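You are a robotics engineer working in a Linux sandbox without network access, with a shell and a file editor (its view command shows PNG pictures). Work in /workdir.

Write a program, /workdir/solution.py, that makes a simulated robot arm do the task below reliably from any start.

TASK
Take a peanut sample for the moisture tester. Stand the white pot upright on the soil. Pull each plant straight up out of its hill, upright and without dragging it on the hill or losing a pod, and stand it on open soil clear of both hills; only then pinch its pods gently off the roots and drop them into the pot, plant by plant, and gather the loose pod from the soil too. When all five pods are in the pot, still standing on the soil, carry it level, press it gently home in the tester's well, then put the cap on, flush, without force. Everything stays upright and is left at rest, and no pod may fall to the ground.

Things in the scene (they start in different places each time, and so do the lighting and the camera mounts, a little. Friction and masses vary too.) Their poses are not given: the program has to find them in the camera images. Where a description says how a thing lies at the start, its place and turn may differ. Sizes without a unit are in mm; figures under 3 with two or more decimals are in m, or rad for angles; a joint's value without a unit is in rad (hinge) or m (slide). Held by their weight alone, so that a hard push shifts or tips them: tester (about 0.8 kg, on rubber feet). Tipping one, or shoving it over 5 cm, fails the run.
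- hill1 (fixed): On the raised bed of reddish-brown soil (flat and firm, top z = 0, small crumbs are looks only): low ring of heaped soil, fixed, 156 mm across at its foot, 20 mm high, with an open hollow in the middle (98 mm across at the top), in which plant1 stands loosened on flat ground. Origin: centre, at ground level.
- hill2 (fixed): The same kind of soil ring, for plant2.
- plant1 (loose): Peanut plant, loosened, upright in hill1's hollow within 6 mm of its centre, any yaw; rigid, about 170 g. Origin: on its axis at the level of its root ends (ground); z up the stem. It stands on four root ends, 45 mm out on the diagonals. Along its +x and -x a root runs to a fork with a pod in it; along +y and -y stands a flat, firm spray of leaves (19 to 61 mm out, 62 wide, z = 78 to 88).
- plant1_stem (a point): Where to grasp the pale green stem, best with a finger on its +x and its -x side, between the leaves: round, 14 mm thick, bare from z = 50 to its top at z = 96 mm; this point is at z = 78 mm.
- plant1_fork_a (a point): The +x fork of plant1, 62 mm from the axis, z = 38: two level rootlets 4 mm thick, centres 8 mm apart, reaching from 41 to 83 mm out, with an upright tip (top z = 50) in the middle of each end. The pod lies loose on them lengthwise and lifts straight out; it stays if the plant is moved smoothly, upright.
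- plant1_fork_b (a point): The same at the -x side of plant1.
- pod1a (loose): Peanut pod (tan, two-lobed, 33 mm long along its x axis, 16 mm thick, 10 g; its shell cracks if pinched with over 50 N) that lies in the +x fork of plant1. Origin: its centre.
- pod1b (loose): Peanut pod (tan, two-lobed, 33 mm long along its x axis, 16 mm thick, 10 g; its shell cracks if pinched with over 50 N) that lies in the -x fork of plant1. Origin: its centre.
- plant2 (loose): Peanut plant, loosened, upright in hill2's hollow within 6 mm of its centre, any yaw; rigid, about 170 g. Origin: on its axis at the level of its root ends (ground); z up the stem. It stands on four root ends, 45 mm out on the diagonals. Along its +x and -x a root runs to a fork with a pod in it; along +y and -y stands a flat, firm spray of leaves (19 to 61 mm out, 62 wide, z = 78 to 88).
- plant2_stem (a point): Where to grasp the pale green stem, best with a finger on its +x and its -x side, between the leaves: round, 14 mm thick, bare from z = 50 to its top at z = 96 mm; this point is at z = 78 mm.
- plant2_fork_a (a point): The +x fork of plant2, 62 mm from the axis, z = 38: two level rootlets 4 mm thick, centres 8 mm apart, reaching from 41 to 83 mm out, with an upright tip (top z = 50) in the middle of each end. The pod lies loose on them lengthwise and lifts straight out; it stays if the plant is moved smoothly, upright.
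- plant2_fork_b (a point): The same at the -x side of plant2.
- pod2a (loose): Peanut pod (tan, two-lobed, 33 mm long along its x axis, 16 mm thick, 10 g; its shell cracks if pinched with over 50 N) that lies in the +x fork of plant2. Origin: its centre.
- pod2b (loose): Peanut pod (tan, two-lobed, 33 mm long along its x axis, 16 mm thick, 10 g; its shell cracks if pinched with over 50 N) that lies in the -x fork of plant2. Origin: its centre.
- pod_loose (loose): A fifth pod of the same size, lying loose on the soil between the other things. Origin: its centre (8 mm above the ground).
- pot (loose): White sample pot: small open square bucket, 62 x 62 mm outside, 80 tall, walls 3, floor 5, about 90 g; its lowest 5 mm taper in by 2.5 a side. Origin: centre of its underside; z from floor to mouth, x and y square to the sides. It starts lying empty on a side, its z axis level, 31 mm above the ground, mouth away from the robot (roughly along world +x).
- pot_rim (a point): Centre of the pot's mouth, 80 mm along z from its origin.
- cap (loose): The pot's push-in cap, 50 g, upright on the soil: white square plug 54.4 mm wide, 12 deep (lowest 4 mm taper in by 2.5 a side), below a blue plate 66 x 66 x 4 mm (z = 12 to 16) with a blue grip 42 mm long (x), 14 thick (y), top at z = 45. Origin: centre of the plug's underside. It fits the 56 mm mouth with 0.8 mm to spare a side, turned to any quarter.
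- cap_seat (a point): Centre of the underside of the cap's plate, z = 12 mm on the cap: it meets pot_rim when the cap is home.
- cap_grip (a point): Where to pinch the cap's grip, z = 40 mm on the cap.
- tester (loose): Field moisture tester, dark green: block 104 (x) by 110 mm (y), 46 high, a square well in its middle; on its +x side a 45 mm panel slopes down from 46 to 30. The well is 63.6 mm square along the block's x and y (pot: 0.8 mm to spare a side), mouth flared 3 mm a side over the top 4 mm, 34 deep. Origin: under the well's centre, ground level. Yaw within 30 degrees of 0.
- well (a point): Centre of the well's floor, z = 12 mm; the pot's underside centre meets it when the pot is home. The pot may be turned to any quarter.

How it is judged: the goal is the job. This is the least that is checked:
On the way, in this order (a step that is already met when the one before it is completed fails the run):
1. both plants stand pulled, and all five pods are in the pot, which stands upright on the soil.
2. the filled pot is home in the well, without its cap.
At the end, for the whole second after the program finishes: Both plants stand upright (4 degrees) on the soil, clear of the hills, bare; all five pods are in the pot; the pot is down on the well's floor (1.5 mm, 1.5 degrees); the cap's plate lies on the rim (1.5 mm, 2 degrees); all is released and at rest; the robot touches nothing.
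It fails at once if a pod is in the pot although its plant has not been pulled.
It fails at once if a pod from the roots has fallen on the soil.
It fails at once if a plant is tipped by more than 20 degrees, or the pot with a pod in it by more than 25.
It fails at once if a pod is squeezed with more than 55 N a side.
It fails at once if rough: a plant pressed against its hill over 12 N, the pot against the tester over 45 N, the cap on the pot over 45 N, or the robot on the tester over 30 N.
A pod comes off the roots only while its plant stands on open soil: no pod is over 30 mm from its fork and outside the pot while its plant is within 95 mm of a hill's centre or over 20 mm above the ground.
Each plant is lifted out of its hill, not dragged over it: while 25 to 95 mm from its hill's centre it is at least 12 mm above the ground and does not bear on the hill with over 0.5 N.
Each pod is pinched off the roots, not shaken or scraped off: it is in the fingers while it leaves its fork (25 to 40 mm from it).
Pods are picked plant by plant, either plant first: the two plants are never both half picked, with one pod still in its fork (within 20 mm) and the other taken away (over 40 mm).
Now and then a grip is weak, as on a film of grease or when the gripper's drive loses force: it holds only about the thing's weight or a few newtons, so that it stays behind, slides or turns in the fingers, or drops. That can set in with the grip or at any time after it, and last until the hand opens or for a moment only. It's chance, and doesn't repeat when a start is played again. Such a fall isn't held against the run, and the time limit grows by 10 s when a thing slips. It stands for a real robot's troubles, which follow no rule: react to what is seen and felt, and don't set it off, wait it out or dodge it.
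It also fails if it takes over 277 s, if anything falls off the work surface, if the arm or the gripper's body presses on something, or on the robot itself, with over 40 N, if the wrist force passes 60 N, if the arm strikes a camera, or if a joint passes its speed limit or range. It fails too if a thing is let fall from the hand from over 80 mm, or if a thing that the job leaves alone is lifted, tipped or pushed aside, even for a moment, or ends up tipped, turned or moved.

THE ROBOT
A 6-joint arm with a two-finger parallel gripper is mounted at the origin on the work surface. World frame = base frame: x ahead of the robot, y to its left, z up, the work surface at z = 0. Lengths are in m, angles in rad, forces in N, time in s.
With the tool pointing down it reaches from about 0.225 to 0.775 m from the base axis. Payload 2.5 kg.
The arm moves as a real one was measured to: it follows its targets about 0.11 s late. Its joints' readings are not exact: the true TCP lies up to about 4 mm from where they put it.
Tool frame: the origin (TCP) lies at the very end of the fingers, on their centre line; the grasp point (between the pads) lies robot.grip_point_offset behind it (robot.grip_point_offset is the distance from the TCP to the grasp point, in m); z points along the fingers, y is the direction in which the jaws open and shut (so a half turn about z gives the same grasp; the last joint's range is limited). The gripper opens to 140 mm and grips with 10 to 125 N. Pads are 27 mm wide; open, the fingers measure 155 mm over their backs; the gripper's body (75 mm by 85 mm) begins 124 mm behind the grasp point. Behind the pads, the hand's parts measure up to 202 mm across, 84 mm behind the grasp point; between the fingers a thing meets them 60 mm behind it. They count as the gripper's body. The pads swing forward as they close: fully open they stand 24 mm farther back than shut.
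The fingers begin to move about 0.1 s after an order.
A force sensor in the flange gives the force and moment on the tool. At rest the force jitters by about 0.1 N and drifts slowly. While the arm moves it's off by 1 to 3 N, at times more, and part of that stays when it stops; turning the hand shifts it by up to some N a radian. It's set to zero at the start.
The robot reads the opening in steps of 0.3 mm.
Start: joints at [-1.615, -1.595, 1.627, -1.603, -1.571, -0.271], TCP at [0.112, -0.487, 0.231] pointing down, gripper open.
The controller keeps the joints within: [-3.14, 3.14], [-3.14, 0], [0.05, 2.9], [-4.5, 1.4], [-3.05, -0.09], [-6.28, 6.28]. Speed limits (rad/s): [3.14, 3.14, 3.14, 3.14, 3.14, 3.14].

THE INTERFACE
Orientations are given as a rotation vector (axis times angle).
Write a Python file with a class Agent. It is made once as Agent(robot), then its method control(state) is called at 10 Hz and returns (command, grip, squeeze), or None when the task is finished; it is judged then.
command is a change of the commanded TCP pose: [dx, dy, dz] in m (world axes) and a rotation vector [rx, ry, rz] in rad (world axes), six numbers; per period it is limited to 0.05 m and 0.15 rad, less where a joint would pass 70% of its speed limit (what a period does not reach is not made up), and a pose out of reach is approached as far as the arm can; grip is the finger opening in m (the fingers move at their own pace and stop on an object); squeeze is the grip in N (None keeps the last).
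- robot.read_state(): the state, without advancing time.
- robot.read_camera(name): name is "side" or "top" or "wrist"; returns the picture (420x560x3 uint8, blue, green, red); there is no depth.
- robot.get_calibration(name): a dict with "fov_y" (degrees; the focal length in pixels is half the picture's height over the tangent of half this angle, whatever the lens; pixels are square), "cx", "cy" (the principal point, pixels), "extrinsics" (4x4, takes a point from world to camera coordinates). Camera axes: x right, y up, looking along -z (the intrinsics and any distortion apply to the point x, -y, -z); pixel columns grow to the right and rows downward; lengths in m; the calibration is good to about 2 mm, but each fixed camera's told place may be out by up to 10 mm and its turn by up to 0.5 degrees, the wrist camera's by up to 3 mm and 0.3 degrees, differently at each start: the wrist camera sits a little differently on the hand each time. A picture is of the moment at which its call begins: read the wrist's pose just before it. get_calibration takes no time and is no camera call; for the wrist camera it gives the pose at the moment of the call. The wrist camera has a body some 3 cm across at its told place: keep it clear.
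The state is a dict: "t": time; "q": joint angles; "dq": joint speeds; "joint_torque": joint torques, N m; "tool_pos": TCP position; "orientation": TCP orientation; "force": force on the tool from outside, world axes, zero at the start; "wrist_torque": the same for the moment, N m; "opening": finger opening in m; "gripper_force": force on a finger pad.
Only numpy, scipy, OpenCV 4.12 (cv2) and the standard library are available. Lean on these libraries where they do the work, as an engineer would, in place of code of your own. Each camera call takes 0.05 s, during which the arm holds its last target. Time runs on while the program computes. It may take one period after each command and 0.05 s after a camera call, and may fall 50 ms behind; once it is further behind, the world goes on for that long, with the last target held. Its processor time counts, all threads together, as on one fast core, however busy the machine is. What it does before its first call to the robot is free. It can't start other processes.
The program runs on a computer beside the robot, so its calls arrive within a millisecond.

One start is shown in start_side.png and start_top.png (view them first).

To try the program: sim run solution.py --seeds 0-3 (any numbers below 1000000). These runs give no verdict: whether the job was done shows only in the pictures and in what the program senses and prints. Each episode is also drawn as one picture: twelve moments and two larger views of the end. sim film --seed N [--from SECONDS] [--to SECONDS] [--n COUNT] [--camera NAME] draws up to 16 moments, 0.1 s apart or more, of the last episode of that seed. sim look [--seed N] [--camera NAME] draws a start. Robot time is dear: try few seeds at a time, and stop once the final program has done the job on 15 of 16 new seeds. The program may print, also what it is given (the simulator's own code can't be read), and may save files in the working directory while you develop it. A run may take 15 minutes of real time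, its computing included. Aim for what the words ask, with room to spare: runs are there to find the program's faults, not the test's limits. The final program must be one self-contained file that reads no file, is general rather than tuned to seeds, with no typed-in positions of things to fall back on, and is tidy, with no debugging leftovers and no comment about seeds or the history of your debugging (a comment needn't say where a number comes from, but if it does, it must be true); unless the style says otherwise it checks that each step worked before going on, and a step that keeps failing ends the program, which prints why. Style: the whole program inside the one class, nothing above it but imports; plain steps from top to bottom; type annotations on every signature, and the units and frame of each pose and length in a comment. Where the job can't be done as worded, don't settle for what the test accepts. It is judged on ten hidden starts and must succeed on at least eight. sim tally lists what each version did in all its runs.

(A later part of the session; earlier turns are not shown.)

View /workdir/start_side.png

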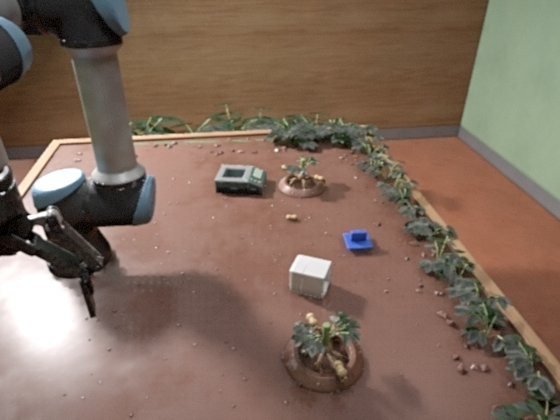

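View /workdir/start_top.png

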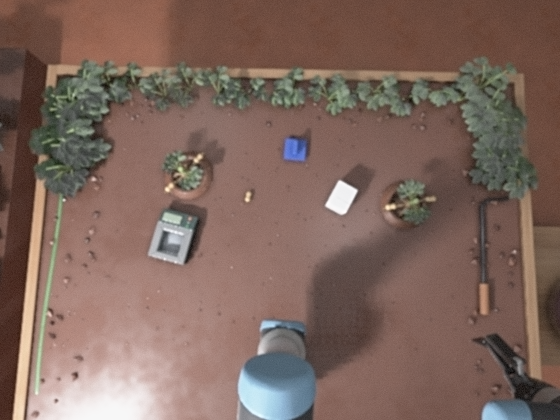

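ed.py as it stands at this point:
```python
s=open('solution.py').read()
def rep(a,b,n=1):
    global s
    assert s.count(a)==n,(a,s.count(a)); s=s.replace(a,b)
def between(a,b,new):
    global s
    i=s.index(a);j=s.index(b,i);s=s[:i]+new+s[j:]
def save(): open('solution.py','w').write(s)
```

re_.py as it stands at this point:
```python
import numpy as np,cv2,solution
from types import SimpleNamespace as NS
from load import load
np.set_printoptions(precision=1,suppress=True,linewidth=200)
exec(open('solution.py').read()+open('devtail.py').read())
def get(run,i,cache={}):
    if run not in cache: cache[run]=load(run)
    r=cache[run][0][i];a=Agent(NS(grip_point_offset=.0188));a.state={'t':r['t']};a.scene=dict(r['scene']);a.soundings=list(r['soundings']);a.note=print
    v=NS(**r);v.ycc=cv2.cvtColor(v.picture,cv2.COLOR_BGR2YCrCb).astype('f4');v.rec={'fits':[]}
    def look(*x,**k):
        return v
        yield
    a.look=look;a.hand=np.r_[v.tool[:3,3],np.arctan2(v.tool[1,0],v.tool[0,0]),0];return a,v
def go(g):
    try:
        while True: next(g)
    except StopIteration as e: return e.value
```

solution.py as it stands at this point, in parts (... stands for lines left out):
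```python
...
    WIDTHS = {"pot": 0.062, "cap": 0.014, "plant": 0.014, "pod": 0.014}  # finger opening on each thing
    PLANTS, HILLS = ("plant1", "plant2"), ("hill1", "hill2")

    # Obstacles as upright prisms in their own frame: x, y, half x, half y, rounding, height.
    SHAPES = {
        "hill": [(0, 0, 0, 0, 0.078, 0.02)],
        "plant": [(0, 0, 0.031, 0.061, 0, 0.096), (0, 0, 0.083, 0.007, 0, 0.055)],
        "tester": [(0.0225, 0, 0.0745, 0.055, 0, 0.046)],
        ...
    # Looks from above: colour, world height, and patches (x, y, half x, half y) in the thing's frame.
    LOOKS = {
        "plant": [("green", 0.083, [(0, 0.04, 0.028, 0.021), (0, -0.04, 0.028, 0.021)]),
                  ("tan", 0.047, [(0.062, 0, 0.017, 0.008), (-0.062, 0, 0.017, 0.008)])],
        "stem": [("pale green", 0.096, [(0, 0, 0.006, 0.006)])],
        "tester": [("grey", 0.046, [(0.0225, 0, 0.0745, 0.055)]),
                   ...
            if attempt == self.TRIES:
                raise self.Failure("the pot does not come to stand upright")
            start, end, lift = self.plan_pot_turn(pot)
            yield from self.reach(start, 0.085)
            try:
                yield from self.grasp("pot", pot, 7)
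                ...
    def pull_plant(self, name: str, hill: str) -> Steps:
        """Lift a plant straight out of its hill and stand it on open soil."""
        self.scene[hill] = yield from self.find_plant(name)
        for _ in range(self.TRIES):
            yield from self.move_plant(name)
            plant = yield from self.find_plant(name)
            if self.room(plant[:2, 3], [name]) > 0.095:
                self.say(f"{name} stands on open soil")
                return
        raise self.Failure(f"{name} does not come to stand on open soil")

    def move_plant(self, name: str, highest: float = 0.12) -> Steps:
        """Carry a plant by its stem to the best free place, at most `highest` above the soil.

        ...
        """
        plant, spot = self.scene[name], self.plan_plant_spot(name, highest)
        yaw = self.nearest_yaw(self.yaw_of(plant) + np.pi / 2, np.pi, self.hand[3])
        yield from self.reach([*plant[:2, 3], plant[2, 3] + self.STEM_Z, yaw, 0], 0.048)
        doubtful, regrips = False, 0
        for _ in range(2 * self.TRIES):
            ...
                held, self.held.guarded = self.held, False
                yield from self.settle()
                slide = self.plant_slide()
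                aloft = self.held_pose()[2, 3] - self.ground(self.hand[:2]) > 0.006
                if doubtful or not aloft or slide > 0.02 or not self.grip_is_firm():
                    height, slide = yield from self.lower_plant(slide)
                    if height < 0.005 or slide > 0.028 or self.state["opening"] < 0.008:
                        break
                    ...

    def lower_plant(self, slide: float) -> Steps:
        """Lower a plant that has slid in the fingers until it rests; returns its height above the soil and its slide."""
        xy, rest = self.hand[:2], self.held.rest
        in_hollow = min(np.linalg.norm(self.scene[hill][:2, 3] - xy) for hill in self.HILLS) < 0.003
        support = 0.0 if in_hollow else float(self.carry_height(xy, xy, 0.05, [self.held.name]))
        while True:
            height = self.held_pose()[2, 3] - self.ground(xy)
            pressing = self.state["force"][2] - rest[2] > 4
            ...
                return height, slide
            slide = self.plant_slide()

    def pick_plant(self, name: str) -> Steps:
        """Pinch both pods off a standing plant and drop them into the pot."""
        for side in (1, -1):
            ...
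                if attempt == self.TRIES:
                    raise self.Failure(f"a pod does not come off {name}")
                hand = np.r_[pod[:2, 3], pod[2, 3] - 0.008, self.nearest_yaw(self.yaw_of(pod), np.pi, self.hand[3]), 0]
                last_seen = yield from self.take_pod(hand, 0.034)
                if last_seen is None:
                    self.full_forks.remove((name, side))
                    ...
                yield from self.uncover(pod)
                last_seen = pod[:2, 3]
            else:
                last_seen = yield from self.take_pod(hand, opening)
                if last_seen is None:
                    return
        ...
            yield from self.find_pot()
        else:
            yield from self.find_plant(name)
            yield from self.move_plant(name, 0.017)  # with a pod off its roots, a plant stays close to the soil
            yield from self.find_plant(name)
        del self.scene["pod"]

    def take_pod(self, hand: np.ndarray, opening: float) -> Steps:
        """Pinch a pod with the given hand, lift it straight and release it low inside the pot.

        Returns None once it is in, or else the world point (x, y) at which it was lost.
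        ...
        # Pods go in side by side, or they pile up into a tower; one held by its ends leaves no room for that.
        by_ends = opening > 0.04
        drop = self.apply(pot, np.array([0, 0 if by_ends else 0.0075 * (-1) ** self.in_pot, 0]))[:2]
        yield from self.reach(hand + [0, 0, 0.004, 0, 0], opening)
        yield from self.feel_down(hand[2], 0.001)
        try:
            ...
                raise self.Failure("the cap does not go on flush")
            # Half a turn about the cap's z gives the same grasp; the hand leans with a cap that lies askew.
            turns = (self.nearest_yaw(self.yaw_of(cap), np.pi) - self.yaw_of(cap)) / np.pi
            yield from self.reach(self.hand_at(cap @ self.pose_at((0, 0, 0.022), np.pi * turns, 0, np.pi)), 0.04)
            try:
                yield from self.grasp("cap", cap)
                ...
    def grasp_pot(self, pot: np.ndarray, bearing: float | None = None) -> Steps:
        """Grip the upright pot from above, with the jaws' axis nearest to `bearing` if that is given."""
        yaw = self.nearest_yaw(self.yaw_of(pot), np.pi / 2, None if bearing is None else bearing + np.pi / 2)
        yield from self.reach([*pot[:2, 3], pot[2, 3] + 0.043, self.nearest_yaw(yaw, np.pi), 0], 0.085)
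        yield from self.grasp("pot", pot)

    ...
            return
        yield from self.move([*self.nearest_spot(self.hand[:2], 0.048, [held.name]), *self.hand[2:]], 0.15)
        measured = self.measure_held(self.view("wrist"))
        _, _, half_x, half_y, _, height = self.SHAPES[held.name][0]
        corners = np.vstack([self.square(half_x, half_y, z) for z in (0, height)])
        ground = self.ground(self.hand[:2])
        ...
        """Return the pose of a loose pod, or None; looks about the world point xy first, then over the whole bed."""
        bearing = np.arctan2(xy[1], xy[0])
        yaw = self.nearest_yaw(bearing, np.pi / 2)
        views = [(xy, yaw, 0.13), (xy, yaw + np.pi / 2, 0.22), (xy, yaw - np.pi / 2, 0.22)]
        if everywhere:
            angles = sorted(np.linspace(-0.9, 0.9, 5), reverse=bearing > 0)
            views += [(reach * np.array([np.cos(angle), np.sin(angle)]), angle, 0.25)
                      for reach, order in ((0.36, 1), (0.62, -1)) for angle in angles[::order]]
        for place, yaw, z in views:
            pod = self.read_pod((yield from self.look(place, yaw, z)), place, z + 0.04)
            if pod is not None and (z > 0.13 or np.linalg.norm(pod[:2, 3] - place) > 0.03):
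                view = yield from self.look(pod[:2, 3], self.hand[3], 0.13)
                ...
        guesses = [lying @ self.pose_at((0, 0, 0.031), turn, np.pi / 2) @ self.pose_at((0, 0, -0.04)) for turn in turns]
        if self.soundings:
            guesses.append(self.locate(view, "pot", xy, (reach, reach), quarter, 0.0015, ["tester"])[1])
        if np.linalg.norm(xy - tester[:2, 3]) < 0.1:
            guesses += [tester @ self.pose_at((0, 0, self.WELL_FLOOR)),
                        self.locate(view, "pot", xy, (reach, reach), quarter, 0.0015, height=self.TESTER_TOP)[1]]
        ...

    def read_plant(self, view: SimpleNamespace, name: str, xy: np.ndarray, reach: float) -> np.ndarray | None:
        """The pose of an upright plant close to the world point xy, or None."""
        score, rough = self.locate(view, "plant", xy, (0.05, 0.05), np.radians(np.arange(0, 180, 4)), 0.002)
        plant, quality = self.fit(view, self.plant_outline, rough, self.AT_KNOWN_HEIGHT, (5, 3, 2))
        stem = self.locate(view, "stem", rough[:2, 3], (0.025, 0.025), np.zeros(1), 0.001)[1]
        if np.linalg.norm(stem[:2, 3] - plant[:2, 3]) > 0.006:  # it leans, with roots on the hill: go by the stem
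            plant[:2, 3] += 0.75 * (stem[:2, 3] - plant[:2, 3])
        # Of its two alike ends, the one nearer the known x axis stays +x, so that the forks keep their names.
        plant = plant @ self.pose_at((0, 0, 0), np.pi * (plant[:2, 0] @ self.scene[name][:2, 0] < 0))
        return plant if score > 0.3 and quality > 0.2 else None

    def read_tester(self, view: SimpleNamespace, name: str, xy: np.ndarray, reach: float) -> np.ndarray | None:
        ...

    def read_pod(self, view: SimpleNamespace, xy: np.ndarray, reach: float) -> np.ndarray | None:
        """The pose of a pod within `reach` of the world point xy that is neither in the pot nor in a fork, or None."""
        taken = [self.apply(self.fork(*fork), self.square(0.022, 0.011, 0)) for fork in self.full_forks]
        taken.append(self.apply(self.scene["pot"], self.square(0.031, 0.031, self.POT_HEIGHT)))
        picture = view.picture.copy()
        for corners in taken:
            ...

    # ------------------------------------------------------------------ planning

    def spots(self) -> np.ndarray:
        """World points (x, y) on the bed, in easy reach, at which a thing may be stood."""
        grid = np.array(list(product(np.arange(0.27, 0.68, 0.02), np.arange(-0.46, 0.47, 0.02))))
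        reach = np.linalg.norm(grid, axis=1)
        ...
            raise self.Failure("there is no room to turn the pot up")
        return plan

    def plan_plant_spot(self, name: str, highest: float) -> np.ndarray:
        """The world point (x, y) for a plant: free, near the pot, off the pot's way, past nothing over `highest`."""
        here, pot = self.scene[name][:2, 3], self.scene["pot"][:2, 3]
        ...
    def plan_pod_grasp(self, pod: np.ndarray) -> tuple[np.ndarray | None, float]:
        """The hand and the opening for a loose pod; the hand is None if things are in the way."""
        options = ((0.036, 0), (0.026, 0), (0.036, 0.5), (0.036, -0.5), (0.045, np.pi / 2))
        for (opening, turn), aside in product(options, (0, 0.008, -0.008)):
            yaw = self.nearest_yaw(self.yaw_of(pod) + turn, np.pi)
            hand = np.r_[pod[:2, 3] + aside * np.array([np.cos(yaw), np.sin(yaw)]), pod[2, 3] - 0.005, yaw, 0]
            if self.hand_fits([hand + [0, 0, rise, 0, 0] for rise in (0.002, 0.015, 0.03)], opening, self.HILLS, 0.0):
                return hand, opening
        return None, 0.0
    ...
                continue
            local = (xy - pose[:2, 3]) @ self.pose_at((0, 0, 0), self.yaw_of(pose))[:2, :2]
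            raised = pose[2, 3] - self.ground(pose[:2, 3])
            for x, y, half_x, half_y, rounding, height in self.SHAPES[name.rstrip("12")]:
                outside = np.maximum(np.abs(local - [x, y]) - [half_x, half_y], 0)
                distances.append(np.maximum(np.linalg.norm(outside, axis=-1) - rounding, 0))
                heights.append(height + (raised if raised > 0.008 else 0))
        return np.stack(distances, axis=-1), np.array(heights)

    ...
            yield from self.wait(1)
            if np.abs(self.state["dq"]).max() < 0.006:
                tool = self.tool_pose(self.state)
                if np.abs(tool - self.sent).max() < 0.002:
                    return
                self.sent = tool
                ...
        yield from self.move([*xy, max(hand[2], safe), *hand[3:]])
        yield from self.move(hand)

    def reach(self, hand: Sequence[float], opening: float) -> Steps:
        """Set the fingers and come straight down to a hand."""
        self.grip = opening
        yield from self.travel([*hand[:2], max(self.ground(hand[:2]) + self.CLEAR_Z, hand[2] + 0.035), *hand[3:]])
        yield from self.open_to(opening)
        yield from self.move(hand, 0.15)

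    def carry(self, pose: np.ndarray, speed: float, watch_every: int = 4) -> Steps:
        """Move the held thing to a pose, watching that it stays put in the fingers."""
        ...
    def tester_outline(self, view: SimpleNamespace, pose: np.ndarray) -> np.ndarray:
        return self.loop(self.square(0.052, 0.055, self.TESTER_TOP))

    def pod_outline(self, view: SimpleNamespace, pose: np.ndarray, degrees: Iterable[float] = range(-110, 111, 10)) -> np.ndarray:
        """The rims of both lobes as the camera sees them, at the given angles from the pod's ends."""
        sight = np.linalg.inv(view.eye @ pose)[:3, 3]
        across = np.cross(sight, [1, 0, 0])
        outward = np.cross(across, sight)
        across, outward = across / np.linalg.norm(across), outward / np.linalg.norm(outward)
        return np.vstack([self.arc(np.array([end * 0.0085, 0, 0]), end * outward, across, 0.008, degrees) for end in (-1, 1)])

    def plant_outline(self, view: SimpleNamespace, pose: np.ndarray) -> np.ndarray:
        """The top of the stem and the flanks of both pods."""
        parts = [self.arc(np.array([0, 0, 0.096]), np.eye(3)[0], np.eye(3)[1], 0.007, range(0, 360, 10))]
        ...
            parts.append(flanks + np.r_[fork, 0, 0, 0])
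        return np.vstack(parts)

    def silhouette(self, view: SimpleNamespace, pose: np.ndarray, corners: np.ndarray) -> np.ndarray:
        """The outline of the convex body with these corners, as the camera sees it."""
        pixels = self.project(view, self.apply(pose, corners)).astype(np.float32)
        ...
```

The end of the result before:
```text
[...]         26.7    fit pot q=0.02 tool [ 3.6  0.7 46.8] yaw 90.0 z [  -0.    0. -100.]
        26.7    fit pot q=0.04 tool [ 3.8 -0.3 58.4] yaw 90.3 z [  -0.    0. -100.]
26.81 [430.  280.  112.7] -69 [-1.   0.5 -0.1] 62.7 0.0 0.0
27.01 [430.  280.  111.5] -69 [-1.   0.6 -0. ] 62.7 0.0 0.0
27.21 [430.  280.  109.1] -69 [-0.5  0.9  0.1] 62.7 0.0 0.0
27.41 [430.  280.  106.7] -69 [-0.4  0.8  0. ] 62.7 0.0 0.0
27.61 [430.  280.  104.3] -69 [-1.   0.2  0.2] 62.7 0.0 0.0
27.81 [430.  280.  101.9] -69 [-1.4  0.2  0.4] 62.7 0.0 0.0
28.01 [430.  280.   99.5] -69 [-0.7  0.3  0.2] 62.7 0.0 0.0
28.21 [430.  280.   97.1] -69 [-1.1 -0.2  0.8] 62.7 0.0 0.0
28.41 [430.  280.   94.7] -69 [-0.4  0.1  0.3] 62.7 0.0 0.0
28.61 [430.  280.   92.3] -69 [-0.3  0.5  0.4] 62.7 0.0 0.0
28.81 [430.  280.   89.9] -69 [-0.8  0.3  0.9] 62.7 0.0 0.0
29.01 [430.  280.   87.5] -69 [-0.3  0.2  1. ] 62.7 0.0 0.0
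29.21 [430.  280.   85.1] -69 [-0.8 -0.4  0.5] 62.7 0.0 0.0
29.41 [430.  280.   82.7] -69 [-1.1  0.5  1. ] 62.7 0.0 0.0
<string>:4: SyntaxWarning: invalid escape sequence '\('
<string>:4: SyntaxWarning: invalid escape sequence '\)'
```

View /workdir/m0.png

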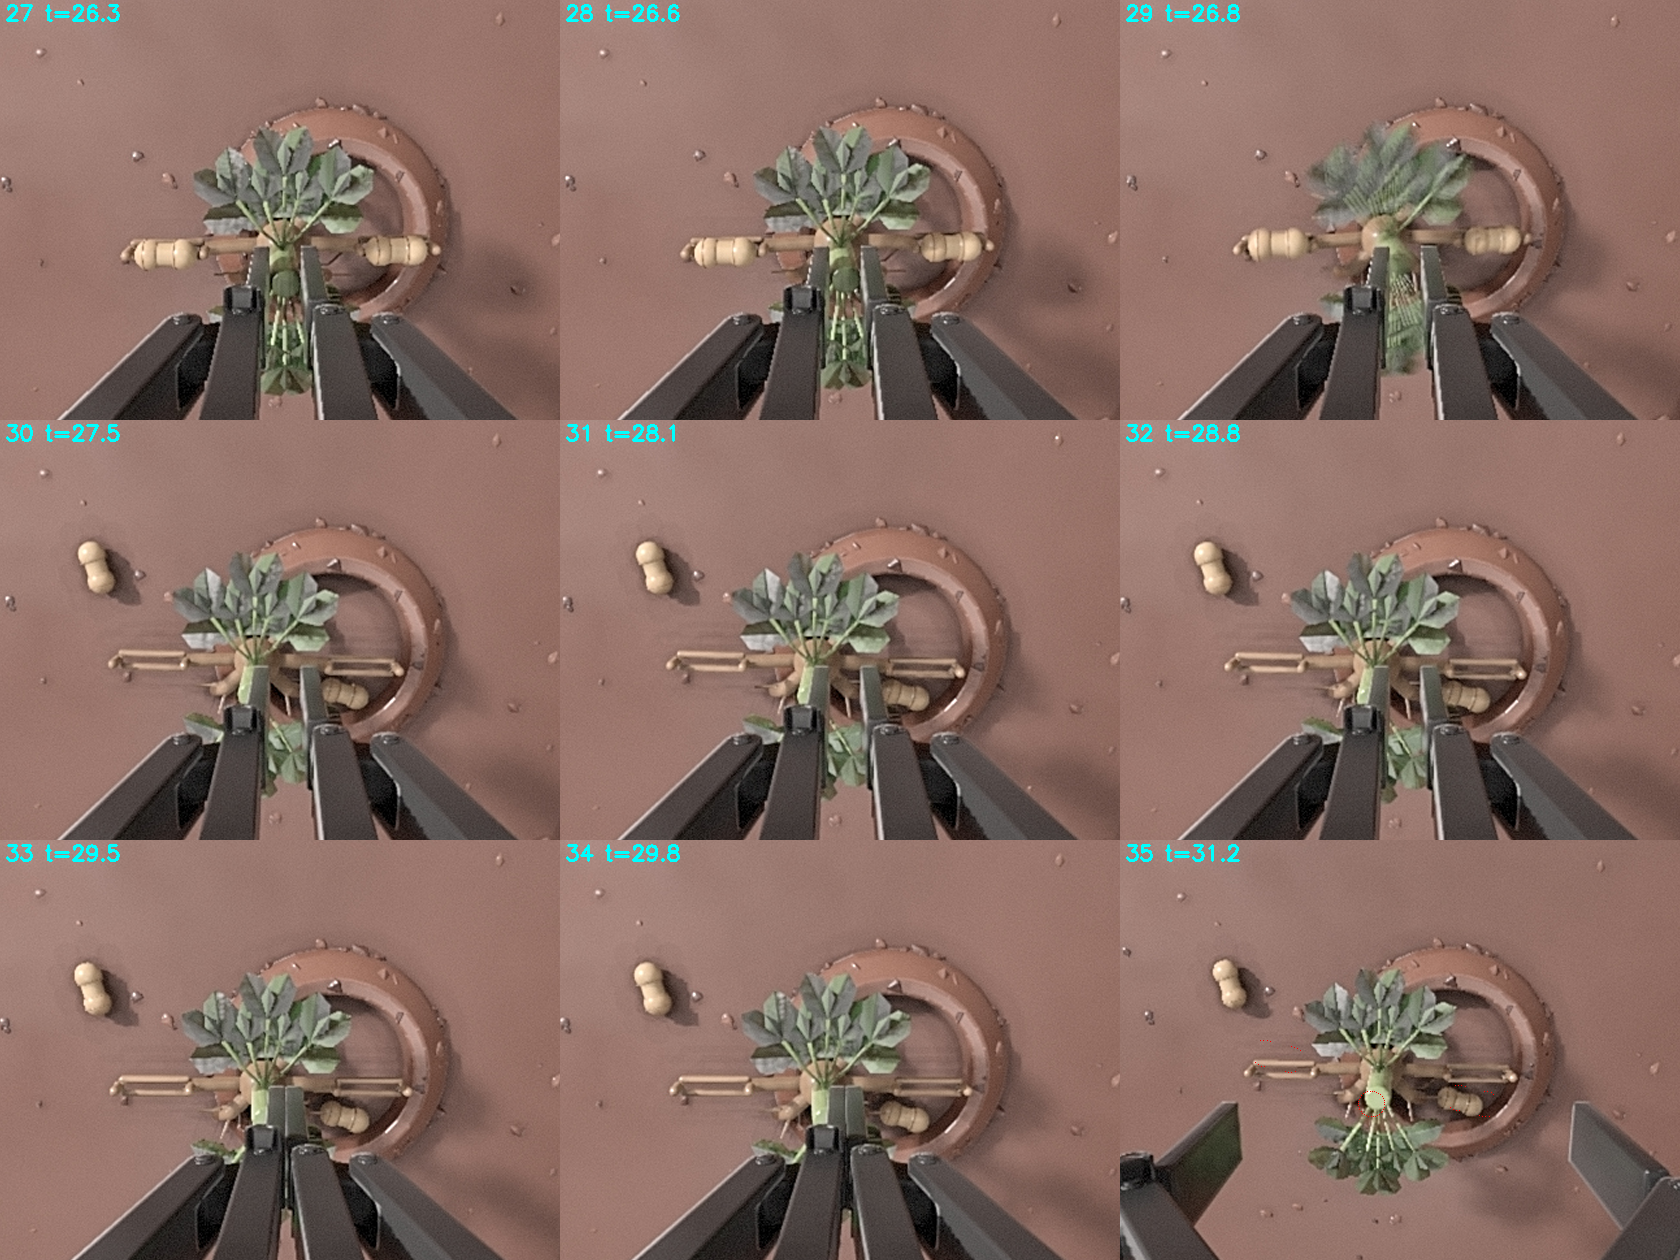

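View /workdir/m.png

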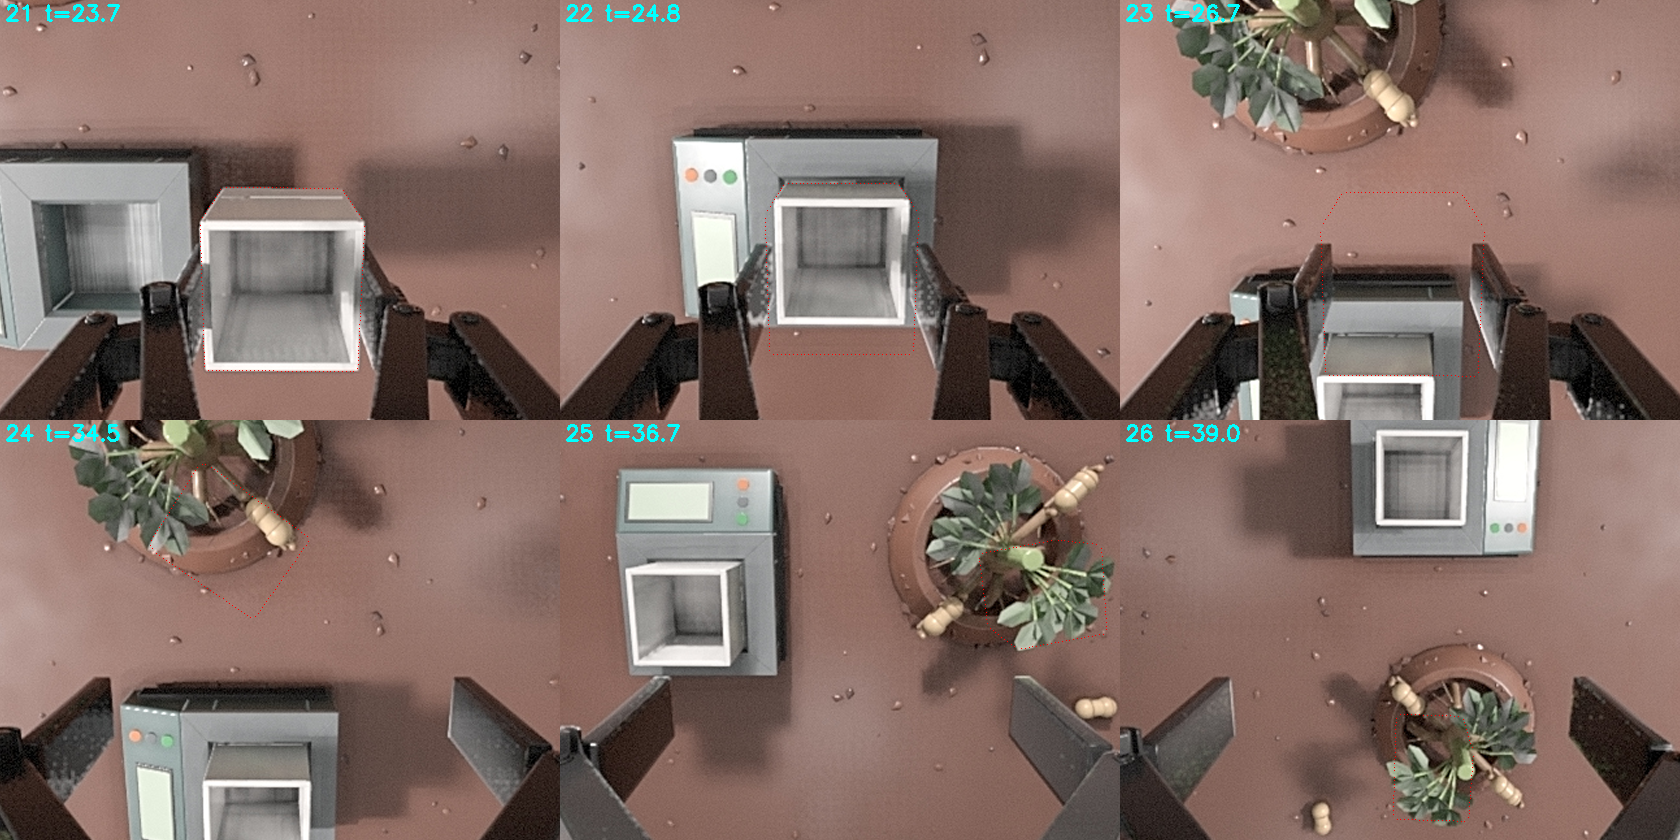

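```bash
cd /workdir; python3 - <<'E'
from ed import *
# plant handling
rep('''highest: float = 0.12) -> Steps:''','''wary: bool, highest: float = 0.12) -> Steps:''')
rep('''        for _ in range(self.TRIES):
            yield from self.move_plant(name)
''','''        for attempt in range(self.TRIES):
            yield from self.move_plant(name, attempt > 0)
''')
rep("self.move_plant(name, 0.017)  # with a pod off its roots, a plant stays close to the soil","self.move_plant(name, False, 0.017)  # with a pod off its roots, a plant stays close to the soil")
rep("self.STEM_Z, yaw, 0], 0.048)","self.STEM_Z, yaw, 0], 0.068, wary)")
rep('''                aloft = self.held_pose()[2, 3] - self.ground(self.hand[:2]) > 0.006
                if doubtful or not aloft or slide > 0.02 or not self.grip_is_firm():
''','''                aloft = self.held_pose()[2, 3] - self.ground(self.hand[:2]) > self.plant_support() + 0.003
                if doubtful or not aloft or slide > 0.01 or not self.grip_is_firm():
''')
between("        xy, rest = self.hand[:2], self.held.rest","        while True:","        xy, rest, support = self.hand[:2], self.held.rest, self.plant_support()\n")
rep('''    def pick_plant(''','''    def plant_support(self) -> float:
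        """The greatest height above the soil at which the held plant's roots could meet something below them."""
        xy = self.hand[:2]
        in_hollow = min(np.linalg.norm(self.scene[hill][:2, 3] - xy) for hill in self.HILLS) < 0.003
        return 0.0 if in_hollow else float(self.carry_height(xy, xy, 0.055, [self.held.name]))

    def pick_plant(''')
between("        score, rough = self.locate(view, \"plant\"","        # Of its two alike ends",'''        score, stem = self.locate(view, "stem", xy, (0.06, 0.06), np.zeros(1), 0.001)
        stem, quality = self.fit(view, self.stem_outline, stem, self.AT_KNOWN_HEIGHT[:2] + (0,) * 4, (5, 3, 2))
        likeness, rough = self.locate(view, "plant", stem[:2, 3], (0.004, 0.004), np.radians(np.arange(0, 180, 2)), 0.002)
        plant = self.standing(stem[:2, 3], self.yaw_of(rough))
''')
rep("return plant if score > 0.3 and quality > 0.2 else None","return plant if score > 0.15 and quality > 0.3 and likeness > 0.3 else None")
between("    def plant_outline","    def silhouette",'''    def stem_outline(self, view: SimpleNamespace, pose: np.ndarray) -> np.ndarray:
        return self.arc(np.array([0, 0, 0.096]), np.eye(3)[0], np.eye(3)[1], 0.007, range(0, 360, 10))

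''')
rep(", degrees: Iterable[float] = range(-110, 111, 10)) -> np.ndarray:\n        \"\"\"The rims of both lobes as the camera sees them, at the given angles from the pod's ends.",") -> np.ndarray:\n        \"\"\"The rims of both lobes as the camera sees them.")
rep("across, 0.008, degrees) for","across, 0.008, range(-110, 111, 10))\n                          for")
rep('''("tan", 0.047, [(0.062, 0, 0.017, 0.008), (-0.062, 0, 0.017, 0.008)])],''','''("tan", 0.045, [(0.062, 0, 0.019, 0.007), (-0.062, 0, 0.019, 0.007)])],''')
# wary descents
rep('''opening: float) -> Steps:
        """Set the fingers and come straight down to a hand."""''','''opening: float, wary: bool) -> Steps:
        """Set the fingers and come straight down to a hand; when `wary`, slowly and stopping at a touch."""''')
rep('''        yield from self.move(hand, 0.15)
''','''        if wary:
            yield from self.move(np.add(hand, [0, 0, 0.035, 0, 0]), 0.15)
            yield from self.feel_down(hand[2], 0.001)
        else:
            yield from self.move(hand, 0.15)
''')
rep("self.reach(start, 0.085)","self.reach(start, 0.085, False)")
rep("0, np.pi)), 0.04)","0, np.pi)), 0.04, cap[2, 2] < 0.999)")
rep("self.nearest_yaw(yaw, np.pi), 0], 0.085)","self.nearest_yaw(yaw, np.pi), 0], 0.085, False)")
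rep("def take_pod(self, hand: np.ndarray, opening: float)","def take_pod(self, hand: np.ndarray, opening: float, wary: bool)")
rep("self.reach(hand + [0, 0, 0.004, 0, 0], opening)","self.reach(hand + [0, 0, 0.004, 0, 0], opening, wary)")
rep("self.take_pod(hand, 0.034)","self.take_pod(hand, 0.034, False)")
rep("self.take_pod(hand, opening)","self.take_pod(hand, opening, self.room(pod[:2, 3], []) < 0.04)")
# hills as rings
rep('''x, y, half x, half y, rounding, height.''','''x, y, half x, half y, rounding, hollow radius, height.''')
between('        "hill": [(0','    }\n    # Looks','''        "hill": [(0, 0, 0, 0, 0.078, 0.046, 0.02)],
        "plant": [(0, 0, 0.031, 0.061, 0, 0, 0.096), (0, 0, 0.083, 0.007, 0, 0, 0.055)],
        "tester": [(0.0225, 0, 0.0745, 0.055, 0, 0, 0.046)],
        "pot": [(0, 0, 0.031, 0.031, 0, 0, 0.08)],
        "cap": [(0, 0, 0.033, 0.033, 0, 0, 0.045)],
        "pod": [(0, 0, 0.0085, 0, 0.008, 0, 0.016)],
''')
rep("rounding, height in self.SHAPES","rounding, hollow, height in self.SHAPES")
rep('''                outside = np.maximum(np.abs(local - [x, y]) - [half_x, half_y], 0)
                distances.append(np.maximum(np.linalg.norm(outside, axis=-1) - rounding, 0))
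''','''                outside = np.linalg.norm(np.maximum(np.abs(local - [x, y]) - [half_x, half_y], 0), axis=-1)
                distances.append(np.maximum(np.maximum(outside - rounding, hollow - outside), 0))
''')
rep("_, _, half_x, half_y, _, height = self.SHAPES[held.name][0]","_, _, half_x, half_y, *_, height = self.SHAPES[held.name][0]")
rep("for (opening, turn), aside in product(options, (0, 0.008, -0.008)):","# As a last resort the fingers may come down on a hill's slope.\n        for skip, (opening, turn), aside in product(((), self.HILLS), options, (0, 0.008, -0.008)):")
rep("opening, self.HILLS, 0.0)","opening, skip, 0.0)")
# pot in the well, pod search, settle
rep("if np.linalg.norm(xy - tester[:2, 3]) < 0.1:","if np.linalg.norm(xy - tester[:2, 3]) < reach + 0.02:")
rep("views = [(xy, yaw, 0.13), (xy, yaw + np.pi / 2, 0.22), (xy, yaw - np.pi / 2, 0.22)]","views = [(xy, yaw, 0.13, 0.07), (xy, yaw + np.pi / 2, 0.22, 0.25), (xy, yaw - np.pi / 2, 0.22, 0.25)]")
rep('''(reach * np.array([np.cos(angle), np.sin(angle)]), angle, 0.25)
                      for reach, order''','''(radius * np.array([np.cos(angle), np.sin(angle)]), angle, 0.25, 0.25)
                      for radius, order''')
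rep("for place, yaw, z in views:","for place, yaw, z, reach in views:")
rep("place, z + 0.04)","place, reach)")
rep('''        taken = [self.apply(self.fork(*fork), self.square(0.022, 0.011, 0)) for fork in self.full_forks]
''','''        taken = []
        for plant, side in self.full_forks:
            doubt = 0.02 if self.room(self.scene[plant][:2, 3], [plant]) < 0.06 else 0  # in its hill it is known roughly
            taken.append(self.apply(self.fork(plant, side), self.square(0.022 + doubt, 0.011 + doubt, 0)))
''')
rep("if np.abs(tool - self.sent).max() < 0.002:","if np.abs(tool - self.sent).max() < (0.01 if self.held else 0.001):  # a held thing may be in contact")
save()
E
python3 -c "
from re_ import *
I=[]
for k in range(2,14):
  V=load(k)[0]
  for i,w in enumerate(V):
    if any('plant' in f[2] for f in w['fits']):
      a,v=get(k,i);N=[];a.note=N.append;f=w['fits'][0];n=min(a.PLANTS,key=lambda n:np.linalg.norm(a.scene[n][:2,3]-f[3][:2,3]));p=a.read_plant(v,n,a.scene[n][:2,3],.07)
      d=(p[:2,3]-f[3][:2,3])*1e3;dy=(np.degrees(a.yaw_of(p)-a.yaw_of(f[3]))+90)%180-90;print(k,i,N[0].split()[2],N[1].split()[2],N[2].split()[2],d,round(dy,1),end=' | ')
  print()
"
python3 -c "
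from re_ import *
for k in 2,3,4,5,6,9:
  V=load(k)[0]
  for i,w in enumerate(V):
    if i>12 and w['opening']>.065 and w['opening']<.15 and 'plant1' in w['scene']:
      a,v=get(k,i);N=[];a.note=N.append
      T=load(k)[2] if 0 else None
      p=a.read_pod(v,v.tool[:2,3],.2);print(k,i,N[0].split()[2],N[1].split()[2],'FOUND' if p is not None else '',end=' | ')
  print()
"
```

```text
2 13 0.51 q=0.46  | 2 35 0.47 q=0.41  | 2 36 0.47 q=0.48  | 2 37 0.62 q=0.00  | 2 38 0.37 q=0.46  | 2 57 0.52 q=0.52  | 2 58 0.53 q=0.37  | 2 59 0.69 q=0.00  | 2 60 0.14 q=0.00  | 2 61 0.35 q=0.69  | 2 69 0.38 q=0.63  | 2 70 0.30 q=0.00  | 2 78 0.39 q=0.48  | 
3 13 0.59 q=0.48  | 3 33 0.50 q=0.46  | 3 34 0.57 q=0.00  | 3 35 0.45 q=0.52  | 3 36 0.54 q=0.37  | 3 53 0.50 q=0.37  | 3 54 0.74 q=0.00  | 3 55 0.50 q=0.35  | 3 56 0.05 q=0.50  | 3 57 0.32 q=0.65  | 3 65 0.21 q=0.00  | 3 66 0.49 q=0.49  | 3 74 0.29 q=0.00  | 
4 13 0.60 q=0.43  | 4 31 0.45 q=0.00  | 4 32 0.47 q=0.46  | 4 33 0.50 q=0.50  | 4 34 0.51 q=0.37  | 4 55 0.49 q=0.39  | 4 56 0.49 q=0.43  | 4 57 0.60 q=0.00  | 4 58 0.12 q=0.41  | 4 59 0.03 q=0.35  | 4 63 0.03 q=0.39  | 4 70 0.13 q=0.28  | 4 71 0.38 q=0.00  | 4 84 0.14 q=0.33  | 
5 13 0.54 q=0.46  | 5 34 0.46 q=0.50  | 5 35 0.59 q=0.00  | 5 36 0.48 q=0.50  | 5 37 0.51 q=0.00  | 5 55 0.49 q=0.46  | 5 56 0.46 q=0.00  | 5 57 0.46 q=0.00  | 5 58 0.45 q=0.41  | 5 59 0.17 q=0.00  | 5 60 0.31 q=0.45  | 5 68 0.09 q=0.35  | 5 69 0.54 q=0.48  | 5 78 0.08 q=0.54  | 
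6 16 0.87 q=0.98 FOUND | 6 17 0.87 q=0.93 FOUND | 6 18 0.55 q=0.59 FOUND | 6 27 0.59 q=0.46  | 6 58 0.86 q=0.00  | 6 59 0.63 q=0.00  | 6 60 0.89 q=0.98 FOUND | 6 61 0.88 q=1.00 FOUND | 6 62 0.86 q=1.00 FOUND | 6 63 0.89 q=1.00 FOUND | 6 64 0.52 q=0.00  | 6 80 0.50 q=0.00  | 6 81 0.53 q=0.59 FOUND | 6 82 0.55 q=0.39  | 6 83 0.10 q=0.17  | 6 84 0.14 q=0.23  | 
9 13 0.86 q=0.91 FOUND | 9 14 0.87 q=0.93 FOUND | 9 15 0.52 q=0.50  | 9 36 0.50 q=0.43  | 9 37 0.57 q=0.30  | 9 38 0.84 q=0.96 FOUND | 9 39 0.83 q=0.98 FOUND | 9 40 0.80 q=0.96 FOUND | 9 41 0.52 q=0.43  | 9 42 0.53 q=0.43  | 9 53 0.61 q=0.48  | 9 64 0.60 q=0.50  | 9 65 0.51 q=0.46  | 9 66 0.48 q=0.39  | 9 67 0.04 q=0.33  | 9 68 0.05 q=0.30  | 9 76 0.03 q=0.37  | 9 82 0.04 q=0.30  | 9 83 0.48 q=0.54  | 
Traceback (most recent call last):
  File "<string>", line 9, in <module>
    d=(p[:2,3]-f[3][:2,3])*1e3;dy=(np.degrees(a.yaw_of(p)-a.yaw_of(f[3]))+90)%180-90;print(k,i,N[0].split()[2],N[1].split()[2],N[2].split()[2],d,round(dy,1),end=' | ')
       ~^^^^^^
TypeError: 'NoneType' object is not subscriptable
```

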